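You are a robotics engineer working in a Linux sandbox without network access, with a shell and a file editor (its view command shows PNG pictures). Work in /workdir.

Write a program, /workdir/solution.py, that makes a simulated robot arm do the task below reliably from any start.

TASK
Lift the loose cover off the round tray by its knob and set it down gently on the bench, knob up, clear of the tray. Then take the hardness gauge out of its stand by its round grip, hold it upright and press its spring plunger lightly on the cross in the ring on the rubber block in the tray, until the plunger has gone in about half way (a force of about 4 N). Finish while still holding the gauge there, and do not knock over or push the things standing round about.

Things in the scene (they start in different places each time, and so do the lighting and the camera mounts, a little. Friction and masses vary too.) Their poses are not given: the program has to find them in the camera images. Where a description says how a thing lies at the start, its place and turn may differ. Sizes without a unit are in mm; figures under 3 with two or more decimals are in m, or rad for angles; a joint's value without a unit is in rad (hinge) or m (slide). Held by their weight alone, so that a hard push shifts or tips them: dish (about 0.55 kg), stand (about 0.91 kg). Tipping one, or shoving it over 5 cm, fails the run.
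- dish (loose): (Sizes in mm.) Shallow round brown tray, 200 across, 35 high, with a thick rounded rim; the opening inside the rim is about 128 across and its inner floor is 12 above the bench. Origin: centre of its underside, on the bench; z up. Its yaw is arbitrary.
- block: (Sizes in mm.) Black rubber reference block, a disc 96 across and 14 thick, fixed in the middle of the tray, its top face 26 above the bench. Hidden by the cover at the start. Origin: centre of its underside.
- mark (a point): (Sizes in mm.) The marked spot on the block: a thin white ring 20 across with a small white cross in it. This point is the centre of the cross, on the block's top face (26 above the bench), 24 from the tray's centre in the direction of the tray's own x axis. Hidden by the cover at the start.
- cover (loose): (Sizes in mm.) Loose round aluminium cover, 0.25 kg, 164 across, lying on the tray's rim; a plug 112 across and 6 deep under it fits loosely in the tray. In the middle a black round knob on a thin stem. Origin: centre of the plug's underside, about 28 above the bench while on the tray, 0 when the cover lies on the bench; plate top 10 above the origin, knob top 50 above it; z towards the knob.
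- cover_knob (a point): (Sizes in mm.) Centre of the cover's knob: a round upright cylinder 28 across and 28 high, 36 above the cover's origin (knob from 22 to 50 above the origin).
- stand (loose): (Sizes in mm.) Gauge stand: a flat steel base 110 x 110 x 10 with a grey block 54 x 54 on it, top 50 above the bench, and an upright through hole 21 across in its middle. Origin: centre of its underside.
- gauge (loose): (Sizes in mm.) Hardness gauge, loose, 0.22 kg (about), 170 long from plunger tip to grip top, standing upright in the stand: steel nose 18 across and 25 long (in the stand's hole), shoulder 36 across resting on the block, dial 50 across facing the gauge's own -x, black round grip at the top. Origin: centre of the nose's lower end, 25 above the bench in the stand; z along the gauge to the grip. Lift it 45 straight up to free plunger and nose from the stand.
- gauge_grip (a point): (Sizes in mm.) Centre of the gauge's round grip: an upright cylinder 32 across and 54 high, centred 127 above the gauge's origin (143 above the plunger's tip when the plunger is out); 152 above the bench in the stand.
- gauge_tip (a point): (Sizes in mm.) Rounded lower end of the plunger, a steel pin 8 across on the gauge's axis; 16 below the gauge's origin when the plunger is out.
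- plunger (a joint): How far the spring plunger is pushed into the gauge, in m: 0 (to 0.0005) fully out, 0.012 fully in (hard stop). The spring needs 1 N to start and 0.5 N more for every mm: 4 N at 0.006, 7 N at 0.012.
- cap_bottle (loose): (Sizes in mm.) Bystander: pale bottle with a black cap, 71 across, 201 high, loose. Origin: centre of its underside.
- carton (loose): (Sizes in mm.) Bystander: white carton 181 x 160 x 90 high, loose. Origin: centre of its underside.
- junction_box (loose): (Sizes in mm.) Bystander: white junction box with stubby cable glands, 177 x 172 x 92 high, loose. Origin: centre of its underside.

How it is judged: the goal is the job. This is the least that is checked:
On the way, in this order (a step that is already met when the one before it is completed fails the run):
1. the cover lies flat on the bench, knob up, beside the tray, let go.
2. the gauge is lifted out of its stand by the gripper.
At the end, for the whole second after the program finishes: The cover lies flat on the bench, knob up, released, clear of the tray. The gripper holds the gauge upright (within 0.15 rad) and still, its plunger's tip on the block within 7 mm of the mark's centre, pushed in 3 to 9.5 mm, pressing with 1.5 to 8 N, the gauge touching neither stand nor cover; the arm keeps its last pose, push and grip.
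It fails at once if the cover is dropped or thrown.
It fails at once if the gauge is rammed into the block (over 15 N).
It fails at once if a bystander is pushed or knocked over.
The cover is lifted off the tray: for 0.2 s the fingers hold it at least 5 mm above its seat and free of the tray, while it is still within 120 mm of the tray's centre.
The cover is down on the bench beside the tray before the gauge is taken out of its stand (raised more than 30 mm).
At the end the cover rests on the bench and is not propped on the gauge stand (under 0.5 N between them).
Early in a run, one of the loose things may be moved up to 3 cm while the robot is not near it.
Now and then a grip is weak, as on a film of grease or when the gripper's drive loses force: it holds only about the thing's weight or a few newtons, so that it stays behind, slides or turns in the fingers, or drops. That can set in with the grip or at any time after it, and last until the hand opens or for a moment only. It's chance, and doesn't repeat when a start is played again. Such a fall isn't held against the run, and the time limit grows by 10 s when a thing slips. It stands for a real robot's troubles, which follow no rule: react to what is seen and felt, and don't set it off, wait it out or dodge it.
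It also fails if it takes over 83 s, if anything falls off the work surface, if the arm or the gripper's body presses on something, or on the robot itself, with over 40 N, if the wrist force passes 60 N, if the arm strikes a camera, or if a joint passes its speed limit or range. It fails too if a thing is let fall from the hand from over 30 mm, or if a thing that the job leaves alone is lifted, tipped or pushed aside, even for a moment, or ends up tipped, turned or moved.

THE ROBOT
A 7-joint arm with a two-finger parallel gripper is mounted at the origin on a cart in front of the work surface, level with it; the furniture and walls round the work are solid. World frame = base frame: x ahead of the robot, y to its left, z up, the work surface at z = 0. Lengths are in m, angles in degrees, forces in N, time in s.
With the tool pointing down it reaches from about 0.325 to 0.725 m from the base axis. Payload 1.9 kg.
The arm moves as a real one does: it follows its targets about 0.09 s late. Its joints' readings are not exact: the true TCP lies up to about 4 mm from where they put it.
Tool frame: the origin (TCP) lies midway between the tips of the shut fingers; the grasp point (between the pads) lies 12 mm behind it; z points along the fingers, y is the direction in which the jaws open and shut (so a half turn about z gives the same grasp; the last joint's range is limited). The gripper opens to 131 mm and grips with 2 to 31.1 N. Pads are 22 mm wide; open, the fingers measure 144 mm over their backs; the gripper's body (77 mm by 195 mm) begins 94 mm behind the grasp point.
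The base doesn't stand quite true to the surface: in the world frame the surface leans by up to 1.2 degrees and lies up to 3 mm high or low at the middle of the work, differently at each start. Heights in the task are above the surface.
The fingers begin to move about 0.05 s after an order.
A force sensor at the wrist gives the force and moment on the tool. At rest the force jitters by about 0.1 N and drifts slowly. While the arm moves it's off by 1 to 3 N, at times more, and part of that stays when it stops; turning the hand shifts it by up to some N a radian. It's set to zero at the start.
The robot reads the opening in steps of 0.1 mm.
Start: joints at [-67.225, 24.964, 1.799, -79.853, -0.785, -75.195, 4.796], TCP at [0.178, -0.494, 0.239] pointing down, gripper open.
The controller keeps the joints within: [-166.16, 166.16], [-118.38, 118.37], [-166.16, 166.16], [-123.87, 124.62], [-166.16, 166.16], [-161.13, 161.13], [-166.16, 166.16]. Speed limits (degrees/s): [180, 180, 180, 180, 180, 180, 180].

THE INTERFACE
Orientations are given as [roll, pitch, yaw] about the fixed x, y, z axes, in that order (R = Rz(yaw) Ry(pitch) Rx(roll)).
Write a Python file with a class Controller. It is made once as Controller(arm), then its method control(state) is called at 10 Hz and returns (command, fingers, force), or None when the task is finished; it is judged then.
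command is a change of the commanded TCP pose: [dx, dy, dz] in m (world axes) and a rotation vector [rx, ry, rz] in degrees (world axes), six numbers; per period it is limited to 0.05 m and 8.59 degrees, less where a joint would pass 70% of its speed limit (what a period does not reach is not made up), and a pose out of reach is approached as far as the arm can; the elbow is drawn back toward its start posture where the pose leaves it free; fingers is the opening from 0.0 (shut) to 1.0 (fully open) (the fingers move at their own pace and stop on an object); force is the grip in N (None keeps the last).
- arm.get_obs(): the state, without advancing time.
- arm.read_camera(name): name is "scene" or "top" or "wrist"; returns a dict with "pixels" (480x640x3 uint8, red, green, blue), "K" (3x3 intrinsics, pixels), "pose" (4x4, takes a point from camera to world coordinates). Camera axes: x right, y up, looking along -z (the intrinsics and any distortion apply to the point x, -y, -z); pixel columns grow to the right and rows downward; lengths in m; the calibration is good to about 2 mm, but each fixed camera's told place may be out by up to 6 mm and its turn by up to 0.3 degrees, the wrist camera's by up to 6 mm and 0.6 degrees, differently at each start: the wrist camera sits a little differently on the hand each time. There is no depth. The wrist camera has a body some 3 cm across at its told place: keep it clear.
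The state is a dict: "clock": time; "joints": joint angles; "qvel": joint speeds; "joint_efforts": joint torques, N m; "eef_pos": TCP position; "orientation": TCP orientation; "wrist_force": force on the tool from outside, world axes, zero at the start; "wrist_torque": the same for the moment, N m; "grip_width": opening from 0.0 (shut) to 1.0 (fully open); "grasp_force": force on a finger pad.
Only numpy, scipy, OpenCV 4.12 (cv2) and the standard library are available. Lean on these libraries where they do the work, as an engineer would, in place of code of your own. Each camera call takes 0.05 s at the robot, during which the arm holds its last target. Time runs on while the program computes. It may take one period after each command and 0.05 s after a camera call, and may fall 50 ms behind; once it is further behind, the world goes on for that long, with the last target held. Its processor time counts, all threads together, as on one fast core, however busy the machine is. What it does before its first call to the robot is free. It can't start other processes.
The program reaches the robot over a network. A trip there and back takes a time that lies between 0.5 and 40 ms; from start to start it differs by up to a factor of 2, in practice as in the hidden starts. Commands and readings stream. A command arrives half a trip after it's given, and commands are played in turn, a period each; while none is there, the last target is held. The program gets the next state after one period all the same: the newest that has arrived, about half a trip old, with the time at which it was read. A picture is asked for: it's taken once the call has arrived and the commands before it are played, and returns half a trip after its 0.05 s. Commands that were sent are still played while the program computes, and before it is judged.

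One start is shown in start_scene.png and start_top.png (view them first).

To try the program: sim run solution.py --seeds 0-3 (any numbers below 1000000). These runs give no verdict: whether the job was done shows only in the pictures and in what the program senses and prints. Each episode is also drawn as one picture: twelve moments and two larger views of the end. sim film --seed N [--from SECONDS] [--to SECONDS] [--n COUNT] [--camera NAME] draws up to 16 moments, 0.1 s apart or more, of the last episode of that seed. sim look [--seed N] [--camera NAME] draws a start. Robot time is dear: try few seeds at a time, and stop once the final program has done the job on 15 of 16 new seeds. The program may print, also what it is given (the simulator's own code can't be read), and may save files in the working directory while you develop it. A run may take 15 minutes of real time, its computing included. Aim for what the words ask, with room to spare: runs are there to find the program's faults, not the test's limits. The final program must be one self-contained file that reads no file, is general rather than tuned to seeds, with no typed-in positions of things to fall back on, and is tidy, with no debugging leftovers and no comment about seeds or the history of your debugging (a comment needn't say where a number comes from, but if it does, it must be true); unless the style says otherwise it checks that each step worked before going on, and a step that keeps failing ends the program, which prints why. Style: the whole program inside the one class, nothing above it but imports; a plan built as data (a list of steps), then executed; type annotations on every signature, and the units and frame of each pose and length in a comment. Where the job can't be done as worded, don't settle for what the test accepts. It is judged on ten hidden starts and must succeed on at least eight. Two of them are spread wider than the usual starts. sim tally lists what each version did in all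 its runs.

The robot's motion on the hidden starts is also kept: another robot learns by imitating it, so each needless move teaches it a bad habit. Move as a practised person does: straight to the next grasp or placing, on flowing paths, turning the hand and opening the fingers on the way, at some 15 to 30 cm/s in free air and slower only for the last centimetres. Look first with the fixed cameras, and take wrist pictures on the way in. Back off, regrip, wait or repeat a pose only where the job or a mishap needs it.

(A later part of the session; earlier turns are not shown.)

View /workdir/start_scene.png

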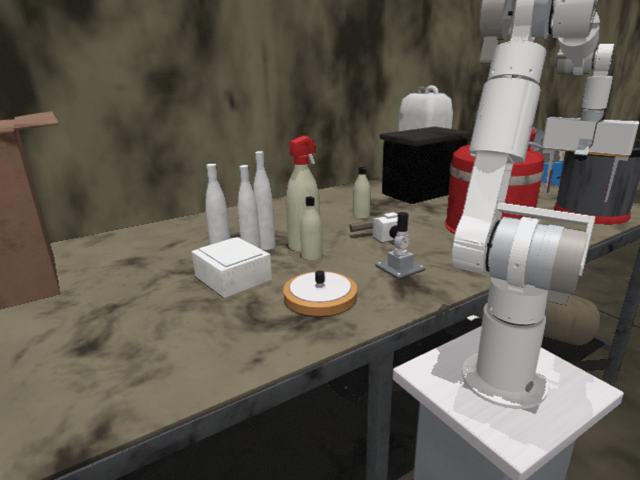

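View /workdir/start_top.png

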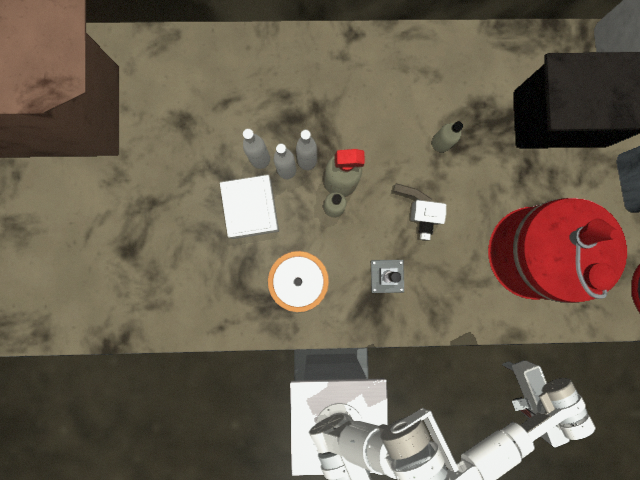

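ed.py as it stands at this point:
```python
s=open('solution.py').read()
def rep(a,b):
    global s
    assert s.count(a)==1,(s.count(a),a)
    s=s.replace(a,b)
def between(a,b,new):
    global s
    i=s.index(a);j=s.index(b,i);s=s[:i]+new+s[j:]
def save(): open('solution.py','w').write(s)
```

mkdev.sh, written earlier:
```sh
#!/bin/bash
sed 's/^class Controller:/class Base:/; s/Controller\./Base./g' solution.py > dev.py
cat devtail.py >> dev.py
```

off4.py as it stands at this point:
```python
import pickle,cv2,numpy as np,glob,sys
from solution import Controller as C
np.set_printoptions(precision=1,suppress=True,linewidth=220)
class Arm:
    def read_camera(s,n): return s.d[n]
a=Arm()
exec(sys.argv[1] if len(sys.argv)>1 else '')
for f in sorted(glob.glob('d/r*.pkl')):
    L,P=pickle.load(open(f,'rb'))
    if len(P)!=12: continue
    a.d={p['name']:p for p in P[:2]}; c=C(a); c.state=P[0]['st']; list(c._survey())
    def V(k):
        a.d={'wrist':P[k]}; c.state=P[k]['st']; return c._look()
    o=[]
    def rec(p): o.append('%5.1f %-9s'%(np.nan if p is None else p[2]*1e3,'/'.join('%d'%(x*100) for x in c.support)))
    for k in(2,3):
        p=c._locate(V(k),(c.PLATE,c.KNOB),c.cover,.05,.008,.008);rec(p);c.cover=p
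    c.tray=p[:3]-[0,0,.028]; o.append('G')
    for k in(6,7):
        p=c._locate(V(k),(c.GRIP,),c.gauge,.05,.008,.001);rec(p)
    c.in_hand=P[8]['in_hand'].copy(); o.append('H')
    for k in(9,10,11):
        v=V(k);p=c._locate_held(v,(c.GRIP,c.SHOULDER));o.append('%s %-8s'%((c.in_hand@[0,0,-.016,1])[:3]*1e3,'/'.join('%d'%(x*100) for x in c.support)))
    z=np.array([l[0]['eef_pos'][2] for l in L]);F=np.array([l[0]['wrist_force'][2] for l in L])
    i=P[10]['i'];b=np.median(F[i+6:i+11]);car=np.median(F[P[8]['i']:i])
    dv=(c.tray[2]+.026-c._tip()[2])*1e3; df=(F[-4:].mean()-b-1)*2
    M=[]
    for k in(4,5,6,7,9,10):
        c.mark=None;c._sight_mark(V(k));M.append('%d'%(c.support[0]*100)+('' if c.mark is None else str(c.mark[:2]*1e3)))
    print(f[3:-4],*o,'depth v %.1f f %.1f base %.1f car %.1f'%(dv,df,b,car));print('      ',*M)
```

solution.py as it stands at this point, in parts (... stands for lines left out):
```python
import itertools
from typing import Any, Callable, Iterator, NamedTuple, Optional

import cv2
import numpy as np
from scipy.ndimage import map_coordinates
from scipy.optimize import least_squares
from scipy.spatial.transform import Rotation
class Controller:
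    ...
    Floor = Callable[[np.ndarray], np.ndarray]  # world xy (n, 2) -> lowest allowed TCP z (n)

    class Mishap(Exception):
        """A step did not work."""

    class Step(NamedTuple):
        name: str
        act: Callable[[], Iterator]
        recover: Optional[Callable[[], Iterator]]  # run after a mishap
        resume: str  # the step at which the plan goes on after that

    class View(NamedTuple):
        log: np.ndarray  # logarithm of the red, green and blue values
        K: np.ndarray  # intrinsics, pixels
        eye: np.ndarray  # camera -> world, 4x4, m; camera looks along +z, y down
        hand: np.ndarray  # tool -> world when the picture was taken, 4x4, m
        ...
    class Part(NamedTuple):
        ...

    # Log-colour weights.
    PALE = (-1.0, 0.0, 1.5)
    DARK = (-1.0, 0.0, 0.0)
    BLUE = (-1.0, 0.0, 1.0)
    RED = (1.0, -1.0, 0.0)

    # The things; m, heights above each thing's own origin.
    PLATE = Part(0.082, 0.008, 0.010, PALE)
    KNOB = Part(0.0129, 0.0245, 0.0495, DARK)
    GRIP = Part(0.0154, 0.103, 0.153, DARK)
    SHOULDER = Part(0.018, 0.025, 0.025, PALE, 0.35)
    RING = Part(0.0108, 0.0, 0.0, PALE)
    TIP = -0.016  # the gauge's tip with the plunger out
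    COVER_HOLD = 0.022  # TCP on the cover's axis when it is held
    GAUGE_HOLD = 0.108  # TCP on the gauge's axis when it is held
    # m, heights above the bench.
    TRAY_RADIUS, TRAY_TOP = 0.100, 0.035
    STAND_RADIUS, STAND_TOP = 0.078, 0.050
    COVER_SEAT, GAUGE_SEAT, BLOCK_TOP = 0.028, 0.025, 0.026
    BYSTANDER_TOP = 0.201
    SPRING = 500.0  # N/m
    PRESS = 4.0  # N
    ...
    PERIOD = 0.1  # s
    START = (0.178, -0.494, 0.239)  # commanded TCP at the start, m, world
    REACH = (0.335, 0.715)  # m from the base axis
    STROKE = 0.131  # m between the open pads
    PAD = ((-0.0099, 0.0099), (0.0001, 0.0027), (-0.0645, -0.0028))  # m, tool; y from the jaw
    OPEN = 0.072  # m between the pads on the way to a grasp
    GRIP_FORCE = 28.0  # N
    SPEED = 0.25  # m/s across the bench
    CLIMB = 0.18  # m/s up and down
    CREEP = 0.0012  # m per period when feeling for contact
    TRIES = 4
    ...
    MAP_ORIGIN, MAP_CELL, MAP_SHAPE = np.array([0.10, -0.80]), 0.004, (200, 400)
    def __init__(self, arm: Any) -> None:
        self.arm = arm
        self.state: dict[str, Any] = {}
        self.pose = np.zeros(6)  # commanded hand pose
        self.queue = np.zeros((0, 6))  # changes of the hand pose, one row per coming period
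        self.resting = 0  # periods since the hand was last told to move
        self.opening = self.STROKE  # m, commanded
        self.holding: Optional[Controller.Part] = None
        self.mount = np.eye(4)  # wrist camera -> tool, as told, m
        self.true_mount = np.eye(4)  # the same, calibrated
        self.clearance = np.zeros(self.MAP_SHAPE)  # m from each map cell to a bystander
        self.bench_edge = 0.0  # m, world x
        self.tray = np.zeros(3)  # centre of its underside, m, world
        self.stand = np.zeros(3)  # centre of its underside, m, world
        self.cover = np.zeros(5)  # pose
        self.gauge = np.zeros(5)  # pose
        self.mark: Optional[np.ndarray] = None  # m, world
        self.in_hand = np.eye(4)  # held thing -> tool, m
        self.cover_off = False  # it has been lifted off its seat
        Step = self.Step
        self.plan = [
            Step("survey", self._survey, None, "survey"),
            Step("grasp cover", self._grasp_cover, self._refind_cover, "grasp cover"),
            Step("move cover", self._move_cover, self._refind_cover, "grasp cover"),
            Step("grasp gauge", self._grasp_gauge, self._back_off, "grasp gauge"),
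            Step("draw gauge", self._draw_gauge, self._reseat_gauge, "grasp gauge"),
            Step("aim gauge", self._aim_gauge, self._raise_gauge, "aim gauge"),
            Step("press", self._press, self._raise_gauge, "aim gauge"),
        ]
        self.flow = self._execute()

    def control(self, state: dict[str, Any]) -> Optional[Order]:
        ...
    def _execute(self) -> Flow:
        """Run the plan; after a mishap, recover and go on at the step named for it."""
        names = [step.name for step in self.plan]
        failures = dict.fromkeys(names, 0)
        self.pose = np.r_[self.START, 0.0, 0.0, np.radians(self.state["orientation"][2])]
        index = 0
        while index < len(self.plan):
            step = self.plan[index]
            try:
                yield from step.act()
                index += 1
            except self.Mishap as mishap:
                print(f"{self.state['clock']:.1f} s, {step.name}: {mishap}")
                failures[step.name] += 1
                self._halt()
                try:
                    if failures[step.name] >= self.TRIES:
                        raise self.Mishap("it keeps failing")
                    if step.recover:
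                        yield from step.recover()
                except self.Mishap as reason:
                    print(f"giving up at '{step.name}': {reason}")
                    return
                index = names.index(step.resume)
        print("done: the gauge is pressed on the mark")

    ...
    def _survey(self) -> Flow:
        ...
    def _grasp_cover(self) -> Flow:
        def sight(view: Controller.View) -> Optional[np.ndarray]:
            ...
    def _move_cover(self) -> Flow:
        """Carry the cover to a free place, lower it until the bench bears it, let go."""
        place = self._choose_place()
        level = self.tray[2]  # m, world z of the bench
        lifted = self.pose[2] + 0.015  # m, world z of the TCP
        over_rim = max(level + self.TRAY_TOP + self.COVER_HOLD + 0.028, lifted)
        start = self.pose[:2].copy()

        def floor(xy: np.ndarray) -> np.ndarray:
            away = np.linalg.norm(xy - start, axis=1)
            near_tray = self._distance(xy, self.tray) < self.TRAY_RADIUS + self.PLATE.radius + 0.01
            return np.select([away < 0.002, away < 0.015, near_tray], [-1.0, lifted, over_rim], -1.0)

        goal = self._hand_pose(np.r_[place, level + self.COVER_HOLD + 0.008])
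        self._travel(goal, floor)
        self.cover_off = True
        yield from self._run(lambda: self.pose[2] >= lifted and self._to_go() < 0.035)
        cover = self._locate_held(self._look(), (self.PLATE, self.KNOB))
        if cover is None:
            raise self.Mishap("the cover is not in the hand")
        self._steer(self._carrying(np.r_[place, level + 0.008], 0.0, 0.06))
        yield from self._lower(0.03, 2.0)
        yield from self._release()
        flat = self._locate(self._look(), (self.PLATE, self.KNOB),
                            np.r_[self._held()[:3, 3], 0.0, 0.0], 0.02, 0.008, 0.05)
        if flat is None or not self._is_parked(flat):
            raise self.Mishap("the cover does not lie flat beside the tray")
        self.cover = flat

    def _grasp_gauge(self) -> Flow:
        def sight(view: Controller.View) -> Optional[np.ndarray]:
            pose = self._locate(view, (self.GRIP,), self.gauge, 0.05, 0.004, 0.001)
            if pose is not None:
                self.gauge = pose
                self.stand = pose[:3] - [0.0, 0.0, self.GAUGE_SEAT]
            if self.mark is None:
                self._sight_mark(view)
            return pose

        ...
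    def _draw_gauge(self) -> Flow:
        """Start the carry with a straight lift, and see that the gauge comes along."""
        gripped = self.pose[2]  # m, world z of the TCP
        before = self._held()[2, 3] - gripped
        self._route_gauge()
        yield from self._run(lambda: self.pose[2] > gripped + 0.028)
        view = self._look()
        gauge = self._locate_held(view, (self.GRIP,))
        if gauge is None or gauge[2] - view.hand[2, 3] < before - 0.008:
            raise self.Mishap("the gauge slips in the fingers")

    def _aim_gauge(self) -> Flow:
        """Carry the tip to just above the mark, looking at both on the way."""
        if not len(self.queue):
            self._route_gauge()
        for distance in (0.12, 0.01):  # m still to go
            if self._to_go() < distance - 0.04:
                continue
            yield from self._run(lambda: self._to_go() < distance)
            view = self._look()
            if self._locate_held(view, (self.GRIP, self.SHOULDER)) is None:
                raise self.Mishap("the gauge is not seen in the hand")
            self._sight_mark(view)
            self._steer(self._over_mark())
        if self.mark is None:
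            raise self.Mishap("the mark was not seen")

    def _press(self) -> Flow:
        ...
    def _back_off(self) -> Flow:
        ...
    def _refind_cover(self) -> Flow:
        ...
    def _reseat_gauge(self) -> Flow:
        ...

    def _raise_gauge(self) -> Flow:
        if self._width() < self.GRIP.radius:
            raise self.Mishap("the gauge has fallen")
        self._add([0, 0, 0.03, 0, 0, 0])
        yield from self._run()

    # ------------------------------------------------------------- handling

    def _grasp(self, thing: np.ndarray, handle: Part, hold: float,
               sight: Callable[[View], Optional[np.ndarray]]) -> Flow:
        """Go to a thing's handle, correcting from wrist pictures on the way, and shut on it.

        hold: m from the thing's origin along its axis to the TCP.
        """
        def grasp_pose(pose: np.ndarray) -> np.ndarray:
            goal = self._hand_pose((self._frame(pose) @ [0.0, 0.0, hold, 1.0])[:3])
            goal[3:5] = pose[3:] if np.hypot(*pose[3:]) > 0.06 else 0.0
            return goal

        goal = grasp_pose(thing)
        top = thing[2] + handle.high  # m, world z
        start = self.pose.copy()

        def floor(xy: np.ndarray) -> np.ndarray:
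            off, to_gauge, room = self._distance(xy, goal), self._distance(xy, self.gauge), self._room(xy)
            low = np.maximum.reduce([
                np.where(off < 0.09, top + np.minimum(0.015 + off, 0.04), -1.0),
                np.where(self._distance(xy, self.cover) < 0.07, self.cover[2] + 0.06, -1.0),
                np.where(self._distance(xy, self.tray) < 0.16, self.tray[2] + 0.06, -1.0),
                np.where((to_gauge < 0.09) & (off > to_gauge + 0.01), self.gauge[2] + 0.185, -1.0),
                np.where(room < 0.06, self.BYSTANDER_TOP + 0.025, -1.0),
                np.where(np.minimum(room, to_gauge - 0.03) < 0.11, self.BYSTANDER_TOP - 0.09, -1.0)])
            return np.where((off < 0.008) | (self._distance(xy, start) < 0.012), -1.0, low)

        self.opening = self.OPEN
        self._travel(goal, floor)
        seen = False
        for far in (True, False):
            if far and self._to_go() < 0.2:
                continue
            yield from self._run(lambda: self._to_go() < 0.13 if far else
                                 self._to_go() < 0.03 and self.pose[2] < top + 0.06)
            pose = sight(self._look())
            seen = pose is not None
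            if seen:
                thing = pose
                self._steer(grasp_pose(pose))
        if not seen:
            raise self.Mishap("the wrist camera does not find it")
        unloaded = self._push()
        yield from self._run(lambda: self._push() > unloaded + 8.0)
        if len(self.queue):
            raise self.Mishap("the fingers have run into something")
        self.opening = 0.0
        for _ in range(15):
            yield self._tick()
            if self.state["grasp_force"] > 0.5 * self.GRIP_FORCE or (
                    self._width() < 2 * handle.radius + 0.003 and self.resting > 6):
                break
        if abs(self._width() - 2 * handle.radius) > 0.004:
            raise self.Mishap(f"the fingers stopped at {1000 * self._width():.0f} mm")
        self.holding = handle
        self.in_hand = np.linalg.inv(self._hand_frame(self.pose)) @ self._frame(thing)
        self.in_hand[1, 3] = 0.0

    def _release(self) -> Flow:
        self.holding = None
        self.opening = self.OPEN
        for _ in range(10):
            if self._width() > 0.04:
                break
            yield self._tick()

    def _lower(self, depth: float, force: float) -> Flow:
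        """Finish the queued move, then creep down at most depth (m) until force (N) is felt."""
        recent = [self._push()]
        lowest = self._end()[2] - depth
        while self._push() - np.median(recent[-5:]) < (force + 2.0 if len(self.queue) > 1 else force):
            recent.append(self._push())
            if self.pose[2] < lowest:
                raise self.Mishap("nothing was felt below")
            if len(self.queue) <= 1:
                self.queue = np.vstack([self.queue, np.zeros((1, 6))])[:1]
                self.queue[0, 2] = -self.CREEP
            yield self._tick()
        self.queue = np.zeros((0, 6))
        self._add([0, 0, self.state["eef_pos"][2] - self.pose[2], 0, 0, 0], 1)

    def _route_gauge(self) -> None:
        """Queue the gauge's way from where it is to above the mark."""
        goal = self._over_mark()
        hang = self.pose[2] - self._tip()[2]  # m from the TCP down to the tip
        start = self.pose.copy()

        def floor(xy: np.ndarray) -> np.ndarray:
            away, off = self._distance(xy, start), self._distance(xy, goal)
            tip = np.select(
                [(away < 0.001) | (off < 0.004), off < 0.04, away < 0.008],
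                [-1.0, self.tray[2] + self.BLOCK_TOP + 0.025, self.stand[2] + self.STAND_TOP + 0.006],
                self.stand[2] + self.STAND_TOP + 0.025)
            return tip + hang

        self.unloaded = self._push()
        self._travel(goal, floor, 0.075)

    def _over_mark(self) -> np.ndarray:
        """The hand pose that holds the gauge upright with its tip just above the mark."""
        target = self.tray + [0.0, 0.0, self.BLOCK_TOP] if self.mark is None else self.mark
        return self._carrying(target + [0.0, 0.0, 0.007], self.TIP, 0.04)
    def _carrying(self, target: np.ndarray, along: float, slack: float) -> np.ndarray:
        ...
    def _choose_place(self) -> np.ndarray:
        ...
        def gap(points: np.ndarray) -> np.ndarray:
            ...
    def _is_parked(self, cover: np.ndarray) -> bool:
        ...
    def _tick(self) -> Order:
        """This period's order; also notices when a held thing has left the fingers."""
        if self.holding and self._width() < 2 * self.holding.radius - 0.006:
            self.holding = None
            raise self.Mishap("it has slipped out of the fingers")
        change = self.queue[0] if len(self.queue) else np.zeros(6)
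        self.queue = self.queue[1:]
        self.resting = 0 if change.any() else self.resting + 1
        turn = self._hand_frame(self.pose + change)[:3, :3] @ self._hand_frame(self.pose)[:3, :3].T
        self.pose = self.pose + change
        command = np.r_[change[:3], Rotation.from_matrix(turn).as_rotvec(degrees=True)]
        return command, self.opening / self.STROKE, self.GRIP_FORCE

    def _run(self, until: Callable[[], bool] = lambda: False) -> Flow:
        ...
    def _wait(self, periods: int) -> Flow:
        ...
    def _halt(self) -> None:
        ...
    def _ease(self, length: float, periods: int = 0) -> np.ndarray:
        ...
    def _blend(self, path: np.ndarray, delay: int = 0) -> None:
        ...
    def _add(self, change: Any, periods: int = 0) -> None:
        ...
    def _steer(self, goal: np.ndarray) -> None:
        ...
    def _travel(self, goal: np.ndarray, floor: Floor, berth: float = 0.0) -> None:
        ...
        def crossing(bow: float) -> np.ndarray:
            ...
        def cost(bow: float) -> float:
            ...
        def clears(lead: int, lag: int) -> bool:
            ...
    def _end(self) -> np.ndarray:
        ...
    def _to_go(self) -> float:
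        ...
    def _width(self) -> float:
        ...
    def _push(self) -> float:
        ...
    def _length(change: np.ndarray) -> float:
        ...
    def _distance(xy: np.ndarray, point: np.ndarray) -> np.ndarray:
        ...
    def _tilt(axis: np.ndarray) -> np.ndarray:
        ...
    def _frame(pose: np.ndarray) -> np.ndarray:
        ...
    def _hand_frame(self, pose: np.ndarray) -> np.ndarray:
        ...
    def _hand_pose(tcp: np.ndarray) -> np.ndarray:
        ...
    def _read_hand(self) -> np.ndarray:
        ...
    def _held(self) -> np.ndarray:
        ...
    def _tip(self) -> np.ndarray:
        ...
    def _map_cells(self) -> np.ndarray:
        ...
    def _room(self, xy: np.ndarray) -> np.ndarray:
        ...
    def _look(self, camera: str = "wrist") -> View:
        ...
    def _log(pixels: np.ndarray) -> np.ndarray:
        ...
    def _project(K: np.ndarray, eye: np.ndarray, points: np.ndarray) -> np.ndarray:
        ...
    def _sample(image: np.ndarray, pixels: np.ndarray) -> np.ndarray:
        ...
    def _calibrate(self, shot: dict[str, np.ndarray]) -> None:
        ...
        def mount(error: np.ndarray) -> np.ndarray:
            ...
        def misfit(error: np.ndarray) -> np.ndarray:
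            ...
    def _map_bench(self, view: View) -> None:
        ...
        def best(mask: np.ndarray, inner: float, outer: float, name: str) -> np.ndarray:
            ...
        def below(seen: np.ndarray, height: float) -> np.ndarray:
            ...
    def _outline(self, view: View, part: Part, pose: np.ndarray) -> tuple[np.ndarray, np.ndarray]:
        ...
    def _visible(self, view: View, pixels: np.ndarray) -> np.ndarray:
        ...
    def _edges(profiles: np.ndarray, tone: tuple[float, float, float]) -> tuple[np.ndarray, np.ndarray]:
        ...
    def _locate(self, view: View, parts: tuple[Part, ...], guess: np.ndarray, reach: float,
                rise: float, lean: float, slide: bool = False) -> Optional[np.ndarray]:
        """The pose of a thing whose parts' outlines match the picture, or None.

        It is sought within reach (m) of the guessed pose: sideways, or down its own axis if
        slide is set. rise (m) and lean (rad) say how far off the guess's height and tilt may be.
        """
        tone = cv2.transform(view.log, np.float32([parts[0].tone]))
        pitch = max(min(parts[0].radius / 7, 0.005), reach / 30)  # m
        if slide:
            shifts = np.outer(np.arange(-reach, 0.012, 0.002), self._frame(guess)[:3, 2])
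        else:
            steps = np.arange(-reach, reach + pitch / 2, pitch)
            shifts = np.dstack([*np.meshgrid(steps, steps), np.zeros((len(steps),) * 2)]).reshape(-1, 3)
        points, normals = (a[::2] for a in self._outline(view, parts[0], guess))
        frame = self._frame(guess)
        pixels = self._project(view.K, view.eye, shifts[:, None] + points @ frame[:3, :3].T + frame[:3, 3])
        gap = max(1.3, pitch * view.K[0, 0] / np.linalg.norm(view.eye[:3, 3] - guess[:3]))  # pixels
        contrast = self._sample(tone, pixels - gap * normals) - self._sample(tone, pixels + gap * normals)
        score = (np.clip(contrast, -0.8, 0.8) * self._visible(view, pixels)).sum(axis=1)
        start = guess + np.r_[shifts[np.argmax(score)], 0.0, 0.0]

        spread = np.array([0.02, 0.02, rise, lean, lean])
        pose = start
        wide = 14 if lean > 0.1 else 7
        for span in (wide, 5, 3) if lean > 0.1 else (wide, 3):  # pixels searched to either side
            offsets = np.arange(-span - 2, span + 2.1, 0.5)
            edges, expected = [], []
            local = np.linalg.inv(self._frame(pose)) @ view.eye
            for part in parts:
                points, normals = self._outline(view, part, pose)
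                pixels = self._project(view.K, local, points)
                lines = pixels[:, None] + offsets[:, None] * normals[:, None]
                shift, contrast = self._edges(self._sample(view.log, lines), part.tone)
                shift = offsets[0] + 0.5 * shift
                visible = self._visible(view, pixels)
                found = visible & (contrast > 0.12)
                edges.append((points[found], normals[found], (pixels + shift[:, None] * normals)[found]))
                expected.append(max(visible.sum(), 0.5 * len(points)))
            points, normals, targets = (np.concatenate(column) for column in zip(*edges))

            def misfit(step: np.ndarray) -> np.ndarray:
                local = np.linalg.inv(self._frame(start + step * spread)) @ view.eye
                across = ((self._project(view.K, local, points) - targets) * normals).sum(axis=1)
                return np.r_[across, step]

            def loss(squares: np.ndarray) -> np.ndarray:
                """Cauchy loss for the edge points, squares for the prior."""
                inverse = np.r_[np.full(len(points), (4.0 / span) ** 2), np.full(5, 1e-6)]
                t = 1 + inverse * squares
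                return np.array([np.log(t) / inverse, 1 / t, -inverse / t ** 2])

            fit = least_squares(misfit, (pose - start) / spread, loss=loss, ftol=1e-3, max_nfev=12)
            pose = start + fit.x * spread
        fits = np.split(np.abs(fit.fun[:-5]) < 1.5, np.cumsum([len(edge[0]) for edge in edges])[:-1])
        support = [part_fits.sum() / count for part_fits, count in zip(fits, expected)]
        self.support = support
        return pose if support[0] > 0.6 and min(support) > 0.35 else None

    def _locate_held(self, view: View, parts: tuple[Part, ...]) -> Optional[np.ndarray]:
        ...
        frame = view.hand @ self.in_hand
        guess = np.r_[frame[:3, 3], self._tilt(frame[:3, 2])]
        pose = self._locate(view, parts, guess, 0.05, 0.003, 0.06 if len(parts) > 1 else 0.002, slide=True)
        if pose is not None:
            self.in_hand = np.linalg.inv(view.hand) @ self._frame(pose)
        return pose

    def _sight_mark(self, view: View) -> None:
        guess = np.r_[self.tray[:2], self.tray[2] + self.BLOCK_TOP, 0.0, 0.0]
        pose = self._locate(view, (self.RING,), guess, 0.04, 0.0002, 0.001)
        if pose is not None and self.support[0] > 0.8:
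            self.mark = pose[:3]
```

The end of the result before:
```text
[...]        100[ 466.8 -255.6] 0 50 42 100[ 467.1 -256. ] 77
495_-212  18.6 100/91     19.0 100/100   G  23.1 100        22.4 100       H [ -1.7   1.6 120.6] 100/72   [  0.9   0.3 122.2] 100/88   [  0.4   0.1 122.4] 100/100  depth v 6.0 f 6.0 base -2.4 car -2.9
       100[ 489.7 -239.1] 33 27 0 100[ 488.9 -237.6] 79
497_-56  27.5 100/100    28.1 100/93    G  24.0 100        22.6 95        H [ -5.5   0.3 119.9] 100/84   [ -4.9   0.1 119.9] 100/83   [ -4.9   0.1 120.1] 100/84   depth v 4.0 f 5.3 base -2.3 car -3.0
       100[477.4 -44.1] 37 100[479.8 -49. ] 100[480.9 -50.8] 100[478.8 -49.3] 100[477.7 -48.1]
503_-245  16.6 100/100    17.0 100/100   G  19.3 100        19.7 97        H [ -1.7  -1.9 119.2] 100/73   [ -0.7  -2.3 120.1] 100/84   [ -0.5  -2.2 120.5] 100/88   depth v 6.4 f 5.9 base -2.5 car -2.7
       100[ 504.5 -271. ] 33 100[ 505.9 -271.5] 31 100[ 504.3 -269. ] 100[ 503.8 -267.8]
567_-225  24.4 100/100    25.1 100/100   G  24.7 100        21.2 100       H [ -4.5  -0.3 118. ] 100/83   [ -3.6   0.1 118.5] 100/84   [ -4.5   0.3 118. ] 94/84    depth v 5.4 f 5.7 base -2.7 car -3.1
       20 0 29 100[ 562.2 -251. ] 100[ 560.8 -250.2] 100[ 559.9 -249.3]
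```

```bash
cd /workdir; python3 - <<'E'
from ed import *
rep('''    # The things; m, heights above each thing's own origin.
''','''    # The things; m, heights above each thing's own origin. The outlines of knob and
    # grip are a little under their nominal sizes because their edges are rounded.
''')
rep("Part(0.0129, 0.0245, 0.0495, DARK)","Part(0.0132, 0.0245, 0.0495, DARK)")
rep("Part(0.0154, 0.103, 0.153, DARK)","Part(0.0157, 0.1025, 0.153, DARK)")
rep("    RING = Part(0.0108, 0.0, 0.0, PALE)\n","")
rep('''        act: Callable[[], Iterator]
        recover: Optional[Callable[[], Iterator]]  # run after a mishap
        resume: str  # the step at which the plan goes on after that
''','''        act: Callable[[], Iterator]
        recover: Callable[[], Generator]  # run after a mishap; returns the step to go on with
''')
rep("Callable, Iterator,","Callable, Generator, Iterator,")
rep('''    Floor = ''','''    Recovery = Generator[Order, None, str]
    Floor = ''')
between("        self.cover_off = False","        self.flow = ",'''        self.cover_handled = False  # from then on the cover does not show where the tray is
        self.loads: list[float] = []  # N, upward force read while the gauge is carried
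        self.plan = [
            self.Step("survey", self._survey, self._pause),
            self.Step("grasp cover", self._grasp_cover, self._refind_cover),
            self.Step("move cover", self._move_cover, self._refind_cover),
            self.Step("grasp gauge", self._grasp_gauge, self._refind_gauge),
            self.Step("draw gauge", self._draw_gauge, self._reseat_gauge),
            self.Step("aim gauge", self._aim_gauge, self._raise_gauge),
            self.Step("press", self._press, self._raise_gauge),
        ]
''')
rep("recover and go on at the step named for it","recover and go on where the recovery says")
rep('''                    if step.recover:
                        yield from step.recover()
''','''                    index = names.index((yield from step.recover()))
''')
rep('''                index = names.index(step.resume)
''','')
import ed; ed.s=ed.s.replace("cover_off","cover_handled")
rep('''        cover = self._locate_held(self._look(), (self.PLATE, self.KNOB))
        if cover is None:
            raise self.Mishap("the cover is not in the hand")
''','''        view = self._look()
        if self._locate_held(view, (self.PLATE, self.KNOB)) is None:
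            raise self.Mishap("the cover is not seen in the hand")
        self._sight_mark(view)
''')
rep("yield from self._lower(0.03, 2.0)","yield from self._lower(0.03)")
rep('''            if self.mark is None:
                self._sight_mark(view)
''','''            self._sight_mark(view)
''')
rep("        before = self._held()[2, 3] - gripped\n","        before = self._held()[2, 3] - gripped\n        self.loads = []\n")
between("        for distance in (0.12, 0.01)","    # ------------------------------------------------------------- handling",
'''        for distance in (0.14, 0.025):  # m still to go
            if distance > 0.1 > self._to_go():
                continue
            yield from self._run(lambda: self._to_go() < distance)
            view = self._look()
            self._sight_held_gauge(view)
            self._sight_mark(view)
            self._steer(self._over_mark())
        if self.mark is None:
            raise self.Mishap("the mark was not seen")

    def _press(self) -> Flow:
        """Feel for the block, push until the spring gives the force, and check by eye."""
        carried = float(np.median(self.loads))  # N
        yield from self._run(lambda: self._push() > carried + 3.5)
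        if len(self.queue):
            raise self.Mishap("the gauge touched down too early")
        free: list[float] = []  # N, readings with the tip still in the air
        targets: list[float] = []  # m, world z of the TCP at which the force would be right
        settled = 0
        for _ in range(40):
            if not targets and self._push() < min(np.median(free or [carried]), carried) + 1.0:
                free.append(self._push())
            force = self._push() - np.median(free + [carried])
            if force > 1.5:
                targets.append(self.state["eef_pos"][2] - (self.PRESS - force) / self.SPRING)
            else:
                targets.clear()
            to_go = np.mean(targets[-5:]) - self.pose[2] if targets else -1.0
            settled = settled + 1 if abs(force - self.PRESS) < 0.6 else 0
            if settled >= 3 and abs(to_go) < 0.001:
                break
            if abs(to_go) > 0.0007:
                self._add([0, 0, np.clip(to_go, -1.5 * self.CREEP, self.CREEP), 0, 0, 0], 1)
            if self._tip()[2] < self.mark[2] - 0.025:
                raise self.Mishap("the force does not build up")
            yield self._tick()
        else:
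            raise self.Mishap("the force does not settle")
        lean = np.hypot(*self._sight_held_gauge(self._look())[3:])
        miss = self._tip() - self.mark
        print(f"pressing with {force:.1f} N; as seen, the tip is {1000 * np.hypot(*miss[:2]):.1f} mm "
              f"from the cross and {-1000 * miss[2]:.1f} mm in, and the gauge leans {lean:.3f} rad")
        if np.hypot(*miss[:2]) > 0.004 or lean > 0.1:
            raise self.Mishap("the gauge has shifted in the fingers")

    # ----------------------------------------------------------- recoveries

    def _pause(self) -> Recovery:
        yield from self._wait(3)
        return "survey"

    def _refind_cover(self) -> Recovery:
        """Put down what is still held, open the hand and see how the cover lies."""
        if self.holding:
            yield from self._lower(0.10)
        yield from self._back_off(self.tray[2] + 0.14)
        guess = np.r_[self.pose[:2], self.tray[2] + 0.018, 0.0, 0.0]
        pose = self._locate(self._look(), (self.PLATE, self.KNOB), guess, 0.15, 0.02, 0.2)
        if pose is None:
            raise self.Mishap("the cover is not to be seen")
        self.cover = pose
        return "grasp gauge" if self.cover_handled and self._is_parked(pose) else "grasp cover"

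    def _refind_gauge(self) -> Recovery:
        """Open the hand and see that the gauge stands in its stand."""
        yield from self._back_off(self.gauge[2] + self.GRIP.high + 0.03)
        pose = self._locate(self._look(), (self.GRIP,), self.gauge, 0.07, 0.004, 0.001)
        if pose is None:
            raise self.Mishap("the gauge is neither in the hand nor in its stand")
        self.gauge = pose
        return "grasp gauge"

    def _reseat_gauge(self) -> Recovery:
        """Let the gauge down into its stand again and open the hand for a fresh grip."""
        if not self.holding:
            return (yield from self._refind_gauge())
        yield from self._wait(3)
        self._locate_held(self._look(), (self.GRIP,))
        height = self._held()[2, 3] - self.gauge[2]  # m above its seat
        if height > 0.003:
            self._add([0, 0, 0.003 - height, 0, 0, 0])
            yield from self._lower(0.008)
        yield from self._release()
        return "grasp gauge"

    def _raise_gauge(self) -> Recovery:
        """Lift the tip clear, to aim afresh."""
        if not self.holding:
            return (yield from self._refind_gauge())
        self._add([0, 0, 0.03, 0, 0, 0])
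        yield from self._run()
        yield from self._wait(1)
        view = self._look()
        self._sight_held_gauge(view)
        self._sight_mark(view)
        return "aim gauge"

    def _back_off(self, height: float) -> Flow:
        """Open the hand, rise to this world z (m) and come to rest for a picture."""
        yield from self._release()
        self._add([0, 0, max(0.0, height - self.pose[2]), -self.pose[3], -self.pose[4], 0])
        yield from self._run()
        yield from self._wait(2)

''')
between("        seen = False\n","        if abs(self._width() - 2 * handle",
'''        if self._to_go() > 0.17:
            yield from self._run(lambda: self._to_go() < 0.13)
            pose = sight(self._look())
            if pose is not None:
                self._steer(grasp_pose(pose))
        yield from self._run(lambda: self._to_go() < 0.03 and self.pose[2] < top + 0.06)
        pose = sight(self._look())
        if pose is None:
            raise self.Mishap("the wrist camera does not find it")
        self._steer(grasp_pose(pose))
        unloaded = self._push()
        for _ in range(40):
            if len(self.queue) <= 1:
                self.opening = 0.0
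            elif self._push() > unloaded + 8.0:
                raise self.Mishap("the fingers have run into something")
            yield self._tick()
            if self.state["grasp_force"] > 0.5 * self.GRIP_FORCE or self.resting > 6:
                break
''')
rep("self._hand_frame(self.pose)) @ self._frame(thing)","self._hand_frame(self.pose)) @ self._frame(pose)")
between("    def _lower(","            recent.append",'''    def _lower(self, depth: float) -> Flow:
        """Finish the queued move, then creep down at most depth (m) until the load is borne."""
        recent = [self._push()]
        lowest = self._end()[2] - depth
        while self._push() - np.median(recent[-6:]) < (4.0 if len(self.queue) > 1 else 3.0):
''')
rep("        self.unloaded = self._push()\n","")
rep('''        change = self.queue[0] if''','''        if self.holding is self.GRIP and len(self.queue) > 1:
            self.loads.append(self._push())
        shortfall = self.pose[:3] - self.state["eef_pos"]
        if self.resting >= 3 and np.linalg.norm(shortfall) > 0.004:  # earlier orders were cut short
            self.pose[:3] -= shortfall
        change = self.queue[0] if''')
rep("np.abs(fit.fun[:-5]) < 1.5","np.abs(fit.fun[:-5]) < 2.0")
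rep("        self.support = support\n","        self.support = support\n")
rep("support[0] > 0.6 and","support[0] > 0.55 and")
i=ed.s.index("    def _sight_mark"); ed.s=ed.s[:i]+'''    def _sight_held_gauge(self, view: View) -> np.ndarray:
        """The held gauge's pose; its lean is measured only if its shoulder shows."""
        for parts in ((self.GRIP, self.SHOULDER), (self.GRIP,)):
            pose = self._locate_held(view, parts)
            if pose is not None:
                return pose
        raise self.Mishap("the gauge is not seen in the hand")

    def _sight_mark(self, view: View) -> None:
        """Update the mark if the picture shows it whole: a bright spot with black all round."""
        cells = np.moveaxis(np.indices((141, 141)) - 70, 0, -1)  # mm from the tray's centre
        points = self.tray + np.dstack([0.001 * cells, np.full(cells.shape[:2], self.BLOCK_TOP)])
        pixels = self._project(view.K, view.eye, points)
        plan = np.exp(self._sample(view.log, pixels).max(axis=2))
        plan[~self._visible(view, pixels)] = 255.0
        radius = np.hypot(*(np.indices((41, 41)) - 20))  # mm
        spot, around = radius <= 11, (radius > 16) & (radius <= 20)
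        inside = cv2.filter2D(plan, -1, spot / spot.sum())
        outside = cv2.dilate(plan, around.astype(np.uint8))
        score = (inside / outside)[20:-20, 20:-20]
        if score.max() < 1.4:
            return
        row, column = np.unravel_index(np.argmax(score), score.shape)
        window = np.s_[row:row + 41, column:column + 41]
        weight = np.maximum(plan[window] - 1.1 * plan[window][around].max(), 0) * (radius <= 17)
        self.mark = np.average(points[window].reshape(-1, 3), axis=0, weights=weight.ravel())
'''
save()
E
sed -i "s/M.append('%d'%(c.support\[0\]\*100)+/M.append('-'+/" off4.py; python3 off4.py
```

```text
420_-112  26.3 100/100    26.8 100/100   G  20.8 100        18.9 100       H [ -2.4  -0.7 119.5] 100/88   [ -1.9  -0.6 119.7] 100/88   [ -2.   -0.6 119.8] 100/89   depth v 6.8 f 6.7 base -3.0 car -3.0
       -[ 404.9 -129.9] - -[ 407.  -133.4] -[ 407.8 -134.9] -[ 406.9 -132.8] -
445_259  23.1 100/100    23.7 100/100   G  17.0 100        14.5 100       H [ -2.7  -0.4 116.4] 100/100  [ -2.3  -0.3 116.5] 100/100  [ -2.1  -0.3 116.6] 100/100  depth v 5.4 f 5.4 base -2.7 car -2.8
       -[427.9 278.7] - - - -[428.3 279.1] -[430.6 278.3]
491_-112  19.5 100/95     21.5 100/64    G  16.1 70         12.7 89        H [ -2.6   1.1 124.4] 100/89   [ -2.3   1.4 124.6] 100/94   [ -2.2   1.1 124.6] 100/94   depth v 6.1 f 6.8 base -2.2 car -2.3
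       -[ 493.8 -137.7] - -[ 497.9 -141.9] -[ 498.5 -142.1] -[ 492.6 -143.1] -[ 492.2 -141.4]
491_-249  25.3 100/93     26.2 100/93    G  17.8 100        15.9 91        H [ -4.2  -0.1 118.6] 93/57    [ -4.4  -0.3 117.4] 100/77   [ -4.   -0.5 118.3] 100/94   depth v 3.3 f 3.4 base -1.5 car -3.0
       -[ 466.8 -255.5] - - - -[ 467.1 -256. ] -
495_-212  18.7 100/95     19.1 100/100   G  23.1 100        22.4 100       H [ -1.7   1.6 120.6] 100/77   [  0.9   0.3 122.2] 100/88   [  0.4   0.1 122.4] 100/100  depth v 6.1 f 6.0 base -2.4 car -2.9
       - - - - -[ 488.9 -237.8] -
497_-56  27.6 100/100    28.1 100/100   G  24.0 100        22.6 100       H [ -5.5   0.3 119.9] 100/84   [ -4.9   0.1 119.9] 100/88   [ -4.9   0.1 120.1] 100/84   depth v 4.1 f 5.3 base -2.3 car -3.0
       -[477.4 -44.2] - -[479.8 -48.9] -[480.9 -50.7] -[478.8 -49.3] -
503_-245  16.8 100/100    17.1 100/100   G  19.3 100        19.7 100       H [ -1.7  -1.9 119.2] 100/89   [ -0.7  -2.3 120.1] 100/89   [ -0.5  -2.2 120.5] 100/88   depth v 6.5 f 5.9 base -2.5 car -2.7
       - - - - -[ 504.3 -269. ] -
567_-225  24.5 100/100    25.1 100/100   G  24.7 100        21.2 100       H [ -4.5  -0.3 118. ] 100/100  [ -3.6   0.1 118.5] 100/100  [ -4.5   0.3 118. ] 97/94    depth v 5.5 f 5.7 base -2.7 car -3.1
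       - - - -[ 562.2 -250.9] -[ 560.8 -250.2] -[ 560.  -249.3]
```

```bash
cd /workdir; python3 - <<'E'
from ed import *
rep("(radius > 16) & (radius <= 20)","(radius > 15) & (radius <= 18)")
rep('''        weight = np.maximum(plan[window] - 1.1 * plan[window][around].max(), 0) * (radius <= 17)
''','''        excess = (plan[window] - 1.1 * plan[window][around].max()) * (radius <= 16)
        weight = np.clip(excess, 0, 0.4 * excess.max())  # capped, so that a shadow's edge does not pull
''')
save()
E
python3 off4.py | grep '^   '; ./mkdev.sh; rm verbose; sim run dev.py --seeds 100-111
```

```text
       -[ 404.7 -128.9] - -[ 407.  -133.5] -[ 407.7 -135. ] -[ 406.9 -132.8] -
       -[427.9 278.8] - - - -[428.3 279.1] -[430.4 278.2]
       -[ 493.8 -137.8] - -[ 497.9 -141.9] -[ 498.5 -142.2] -[ 492.6 -143.1] -[ 492.2 -141.3]
       -[ 466.7 -255.6] - - - -[ 467.1 -256. ] -
       - - - - -[ 488.9 -237.7] -
       -[477.4 -44.1] - -[479.8 -48.9] -[480.9 -50.8] -[478.8 -49.3] -[477.9 -48.5]
       - - - - -[ 504.4 -269. ] -
       - - - -[ 562.2 -250.9] -[ 560.8 -250.2] -[ 560.  -249.3]
seed 100: ran (18.89 s)
  peaks (forces smoothed over 0.04 s; joint_speed as a share of its limit): {'wrist_N': 5.11, 'joint_speed': 0.27}
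  printed:
    4.7 s, move cover: it has slipped out of the fingers
    pressing with 3.5 N; as seen, the tip is 1.0 mm from the cross and 6.8 mm in, and the gauge leans 0.022 rad
    done: the gauge is pressed on the mark
    log 402_158
seed 101: ran (14.47 s, 0.05 s of it while the program computed)
  peaks (forces smoothed over 0.04 s; joint_speed as a share of its limit): {'wrist_N': 4.99, 'joint_speed': 0.21}
  printed:
    pressing with 3.6 N; as seen, the tip is 0.2 mm from the cross and 4.3 mm in, and the gauge leans 0.014 rad
    done: the gauge is pressed on the mark
    log 447_-135
seed 102: ran (16.52 s)
  peaks (forces smoothed over 0.04 s; joint_speed as a share of its limit): {'wrist_N': 6.7, 'joint_speed': 0.18}
  printed:
    pressing with 4.1 N; as seen, the tip is 0.3 mm from the cross and 5.2 mm in, and the gauge leans 0.023 rad
    done: the gauge is pressed on the mark
    log 357_240
seed 103: ran (14.8 s, 0.06 s of it while the program computed)
  peaks (forces smoothed over 0.04 s; joint_speed as a share of its limit): {'wrist_N': 6.11, 'joint_speed': 0.28}
  printed:
    pressing with 4.6 N; as seen, the tip is 0.6 mm from the cross and 6.1 mm in, and the gauge leans 0.002 rad
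    done: the gauge is pressed on the mark
    log 496_-69
seed 104: ran (18.17 s)
  peaks (forces smoothed over 0.04 s; joint_speed as a share of its limit): {'wrist_N': 6.7, 'joint_speed': 0.24}
  printed:
    4.3 s, move cover: it has slipped out of the fingers
    pressing with 3.8 N; as seen, the tip is 0.1 mm from the cross and 5.6 mm in, and the gauge leans 0.020 rad
    done: the gauge is pressed on the mark
    log 587_-118
seed 105: ran (14.83 s)
  peaks (forces smoothed over 0.04 s; joint_speed as a share of its limit): {'wrist_N': 4.61, 'joint_speed': 0.18}
  printed:
    pressing with 4.4 N; as seen, the tip is 0.9 mm from the cross and 3.3 mm in, and the gauge leans 0.006 rad
    done: the gauge is pressed on the mark
    log 503_101
seed 106: ran (15.02 s)
  peaks (forces smoothed over 0.04 s; joint_speed as a share of its limit): {'wrist_N': 5.2, 'joint_speed': 0.15}
  printed:
    pressing with 3.9 N; as seen, the tip is 0.9 mm from the cross and 5.1 mm in, and the gauge leans 0.006 rad
    done: the gauge is pressed on the mark
    log 483_-140
seed 107: ran (17.04 s, 0.07 s of it while the program computed)
  peaks (forces smoothed over 0.04 s; joint_speed as a share of its limit): {'wrist_N': 4.59, 'joint_speed': 0.19}
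  printed:
    pressing with 4.3 N; as seen, the tip is 0.4 mm from the cross and 5.0 mm in, and the gauge leans 0.022 rad
    done: the gauge is pressed on the mark
    log 504_286
seed 108: ran (15.58 s)
  peaks (forces smoothed over 0.04 s; joint_speed as a share of its limit): {'wrist_N': 8.36, 'joint_speed': 0.29}
  printed:
    pressing with 4.0 N; as seen, the tip is 0.1 mm from the cross and 5.4 mm in, and the gauge leans 0.012 rad
    done: the gauge is pressed on the mark
    log 431_144
seed 109: ran (14.47 s)
  peaks (forces smoothed over 0.04 s; joint_speed as a share of its limit): {'wrist_N': 5.22, 'joint_speed': 0.2}
  printed:
    pressing with 3.5 N; as seen, the tip is 0.5 mm from the cross and 4.7 mm in, and the gauge leans 0.016 rad
    done: the gauge is pressed on the mark
    log 478_-294
seed 110: ran (14.42 s)
  peaks (forces smoothed over 0.04 s; joint_speed as a share of its limit): {'wrist_N': 7.8, 'joint_speed': 0.17}
  printed:
    pressing with 3.9 N; as seen, the tip is 0.8 mm from the cross and 5.9 mm in, and the gauge leans 0.007 rad
    done: the gauge is pressed on the mark
    log 404_-158
seed 111: ran (13.99 s)
  peaks (forces smoothed over 0.04 s; joint_speed as a share of its limit): {'wrist_N': 10.16, 'joint_speed': 0.28}
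  printed:
    pressing with 3.6 N; as seen, the tip is 0.3 mm from the cross and 6.4 mm in, and the gauge leans 0.016 rad
    done: the gauge is pressed on the mark
    log 428_-251
seed 100 drawn, picture: /workdir/pics/film_34_100.png
seed 101 drawn, picture: /workdir/pics/film_34_101.png
seed 102 drawn, picture: /workdir/pics/film_34_102.png
seed 103 drawn, picture: /workdir/pics/film_34_103.png
seed 104 drawn, picture: /workdir/pics/film_34_104.png
seed 105 drawn, picture: /workdir/pics/film_34_105.png
seed 106 drawn, picture: /workdir/pics/film_34_106.png
seed 107 drawn, picture: /workdir/pics/film_34_107.png
seed 108 drawn, picture: /workdir/pics/film_34_108.png
seed 109 drawn, picture: /workdir/pics/film_34_109.png
seed 110 drawn, picture: /workdir/pics/film_34_110.png
seed 111 drawn, picture: /workdir/pics/film_34_111.png
12 run
```

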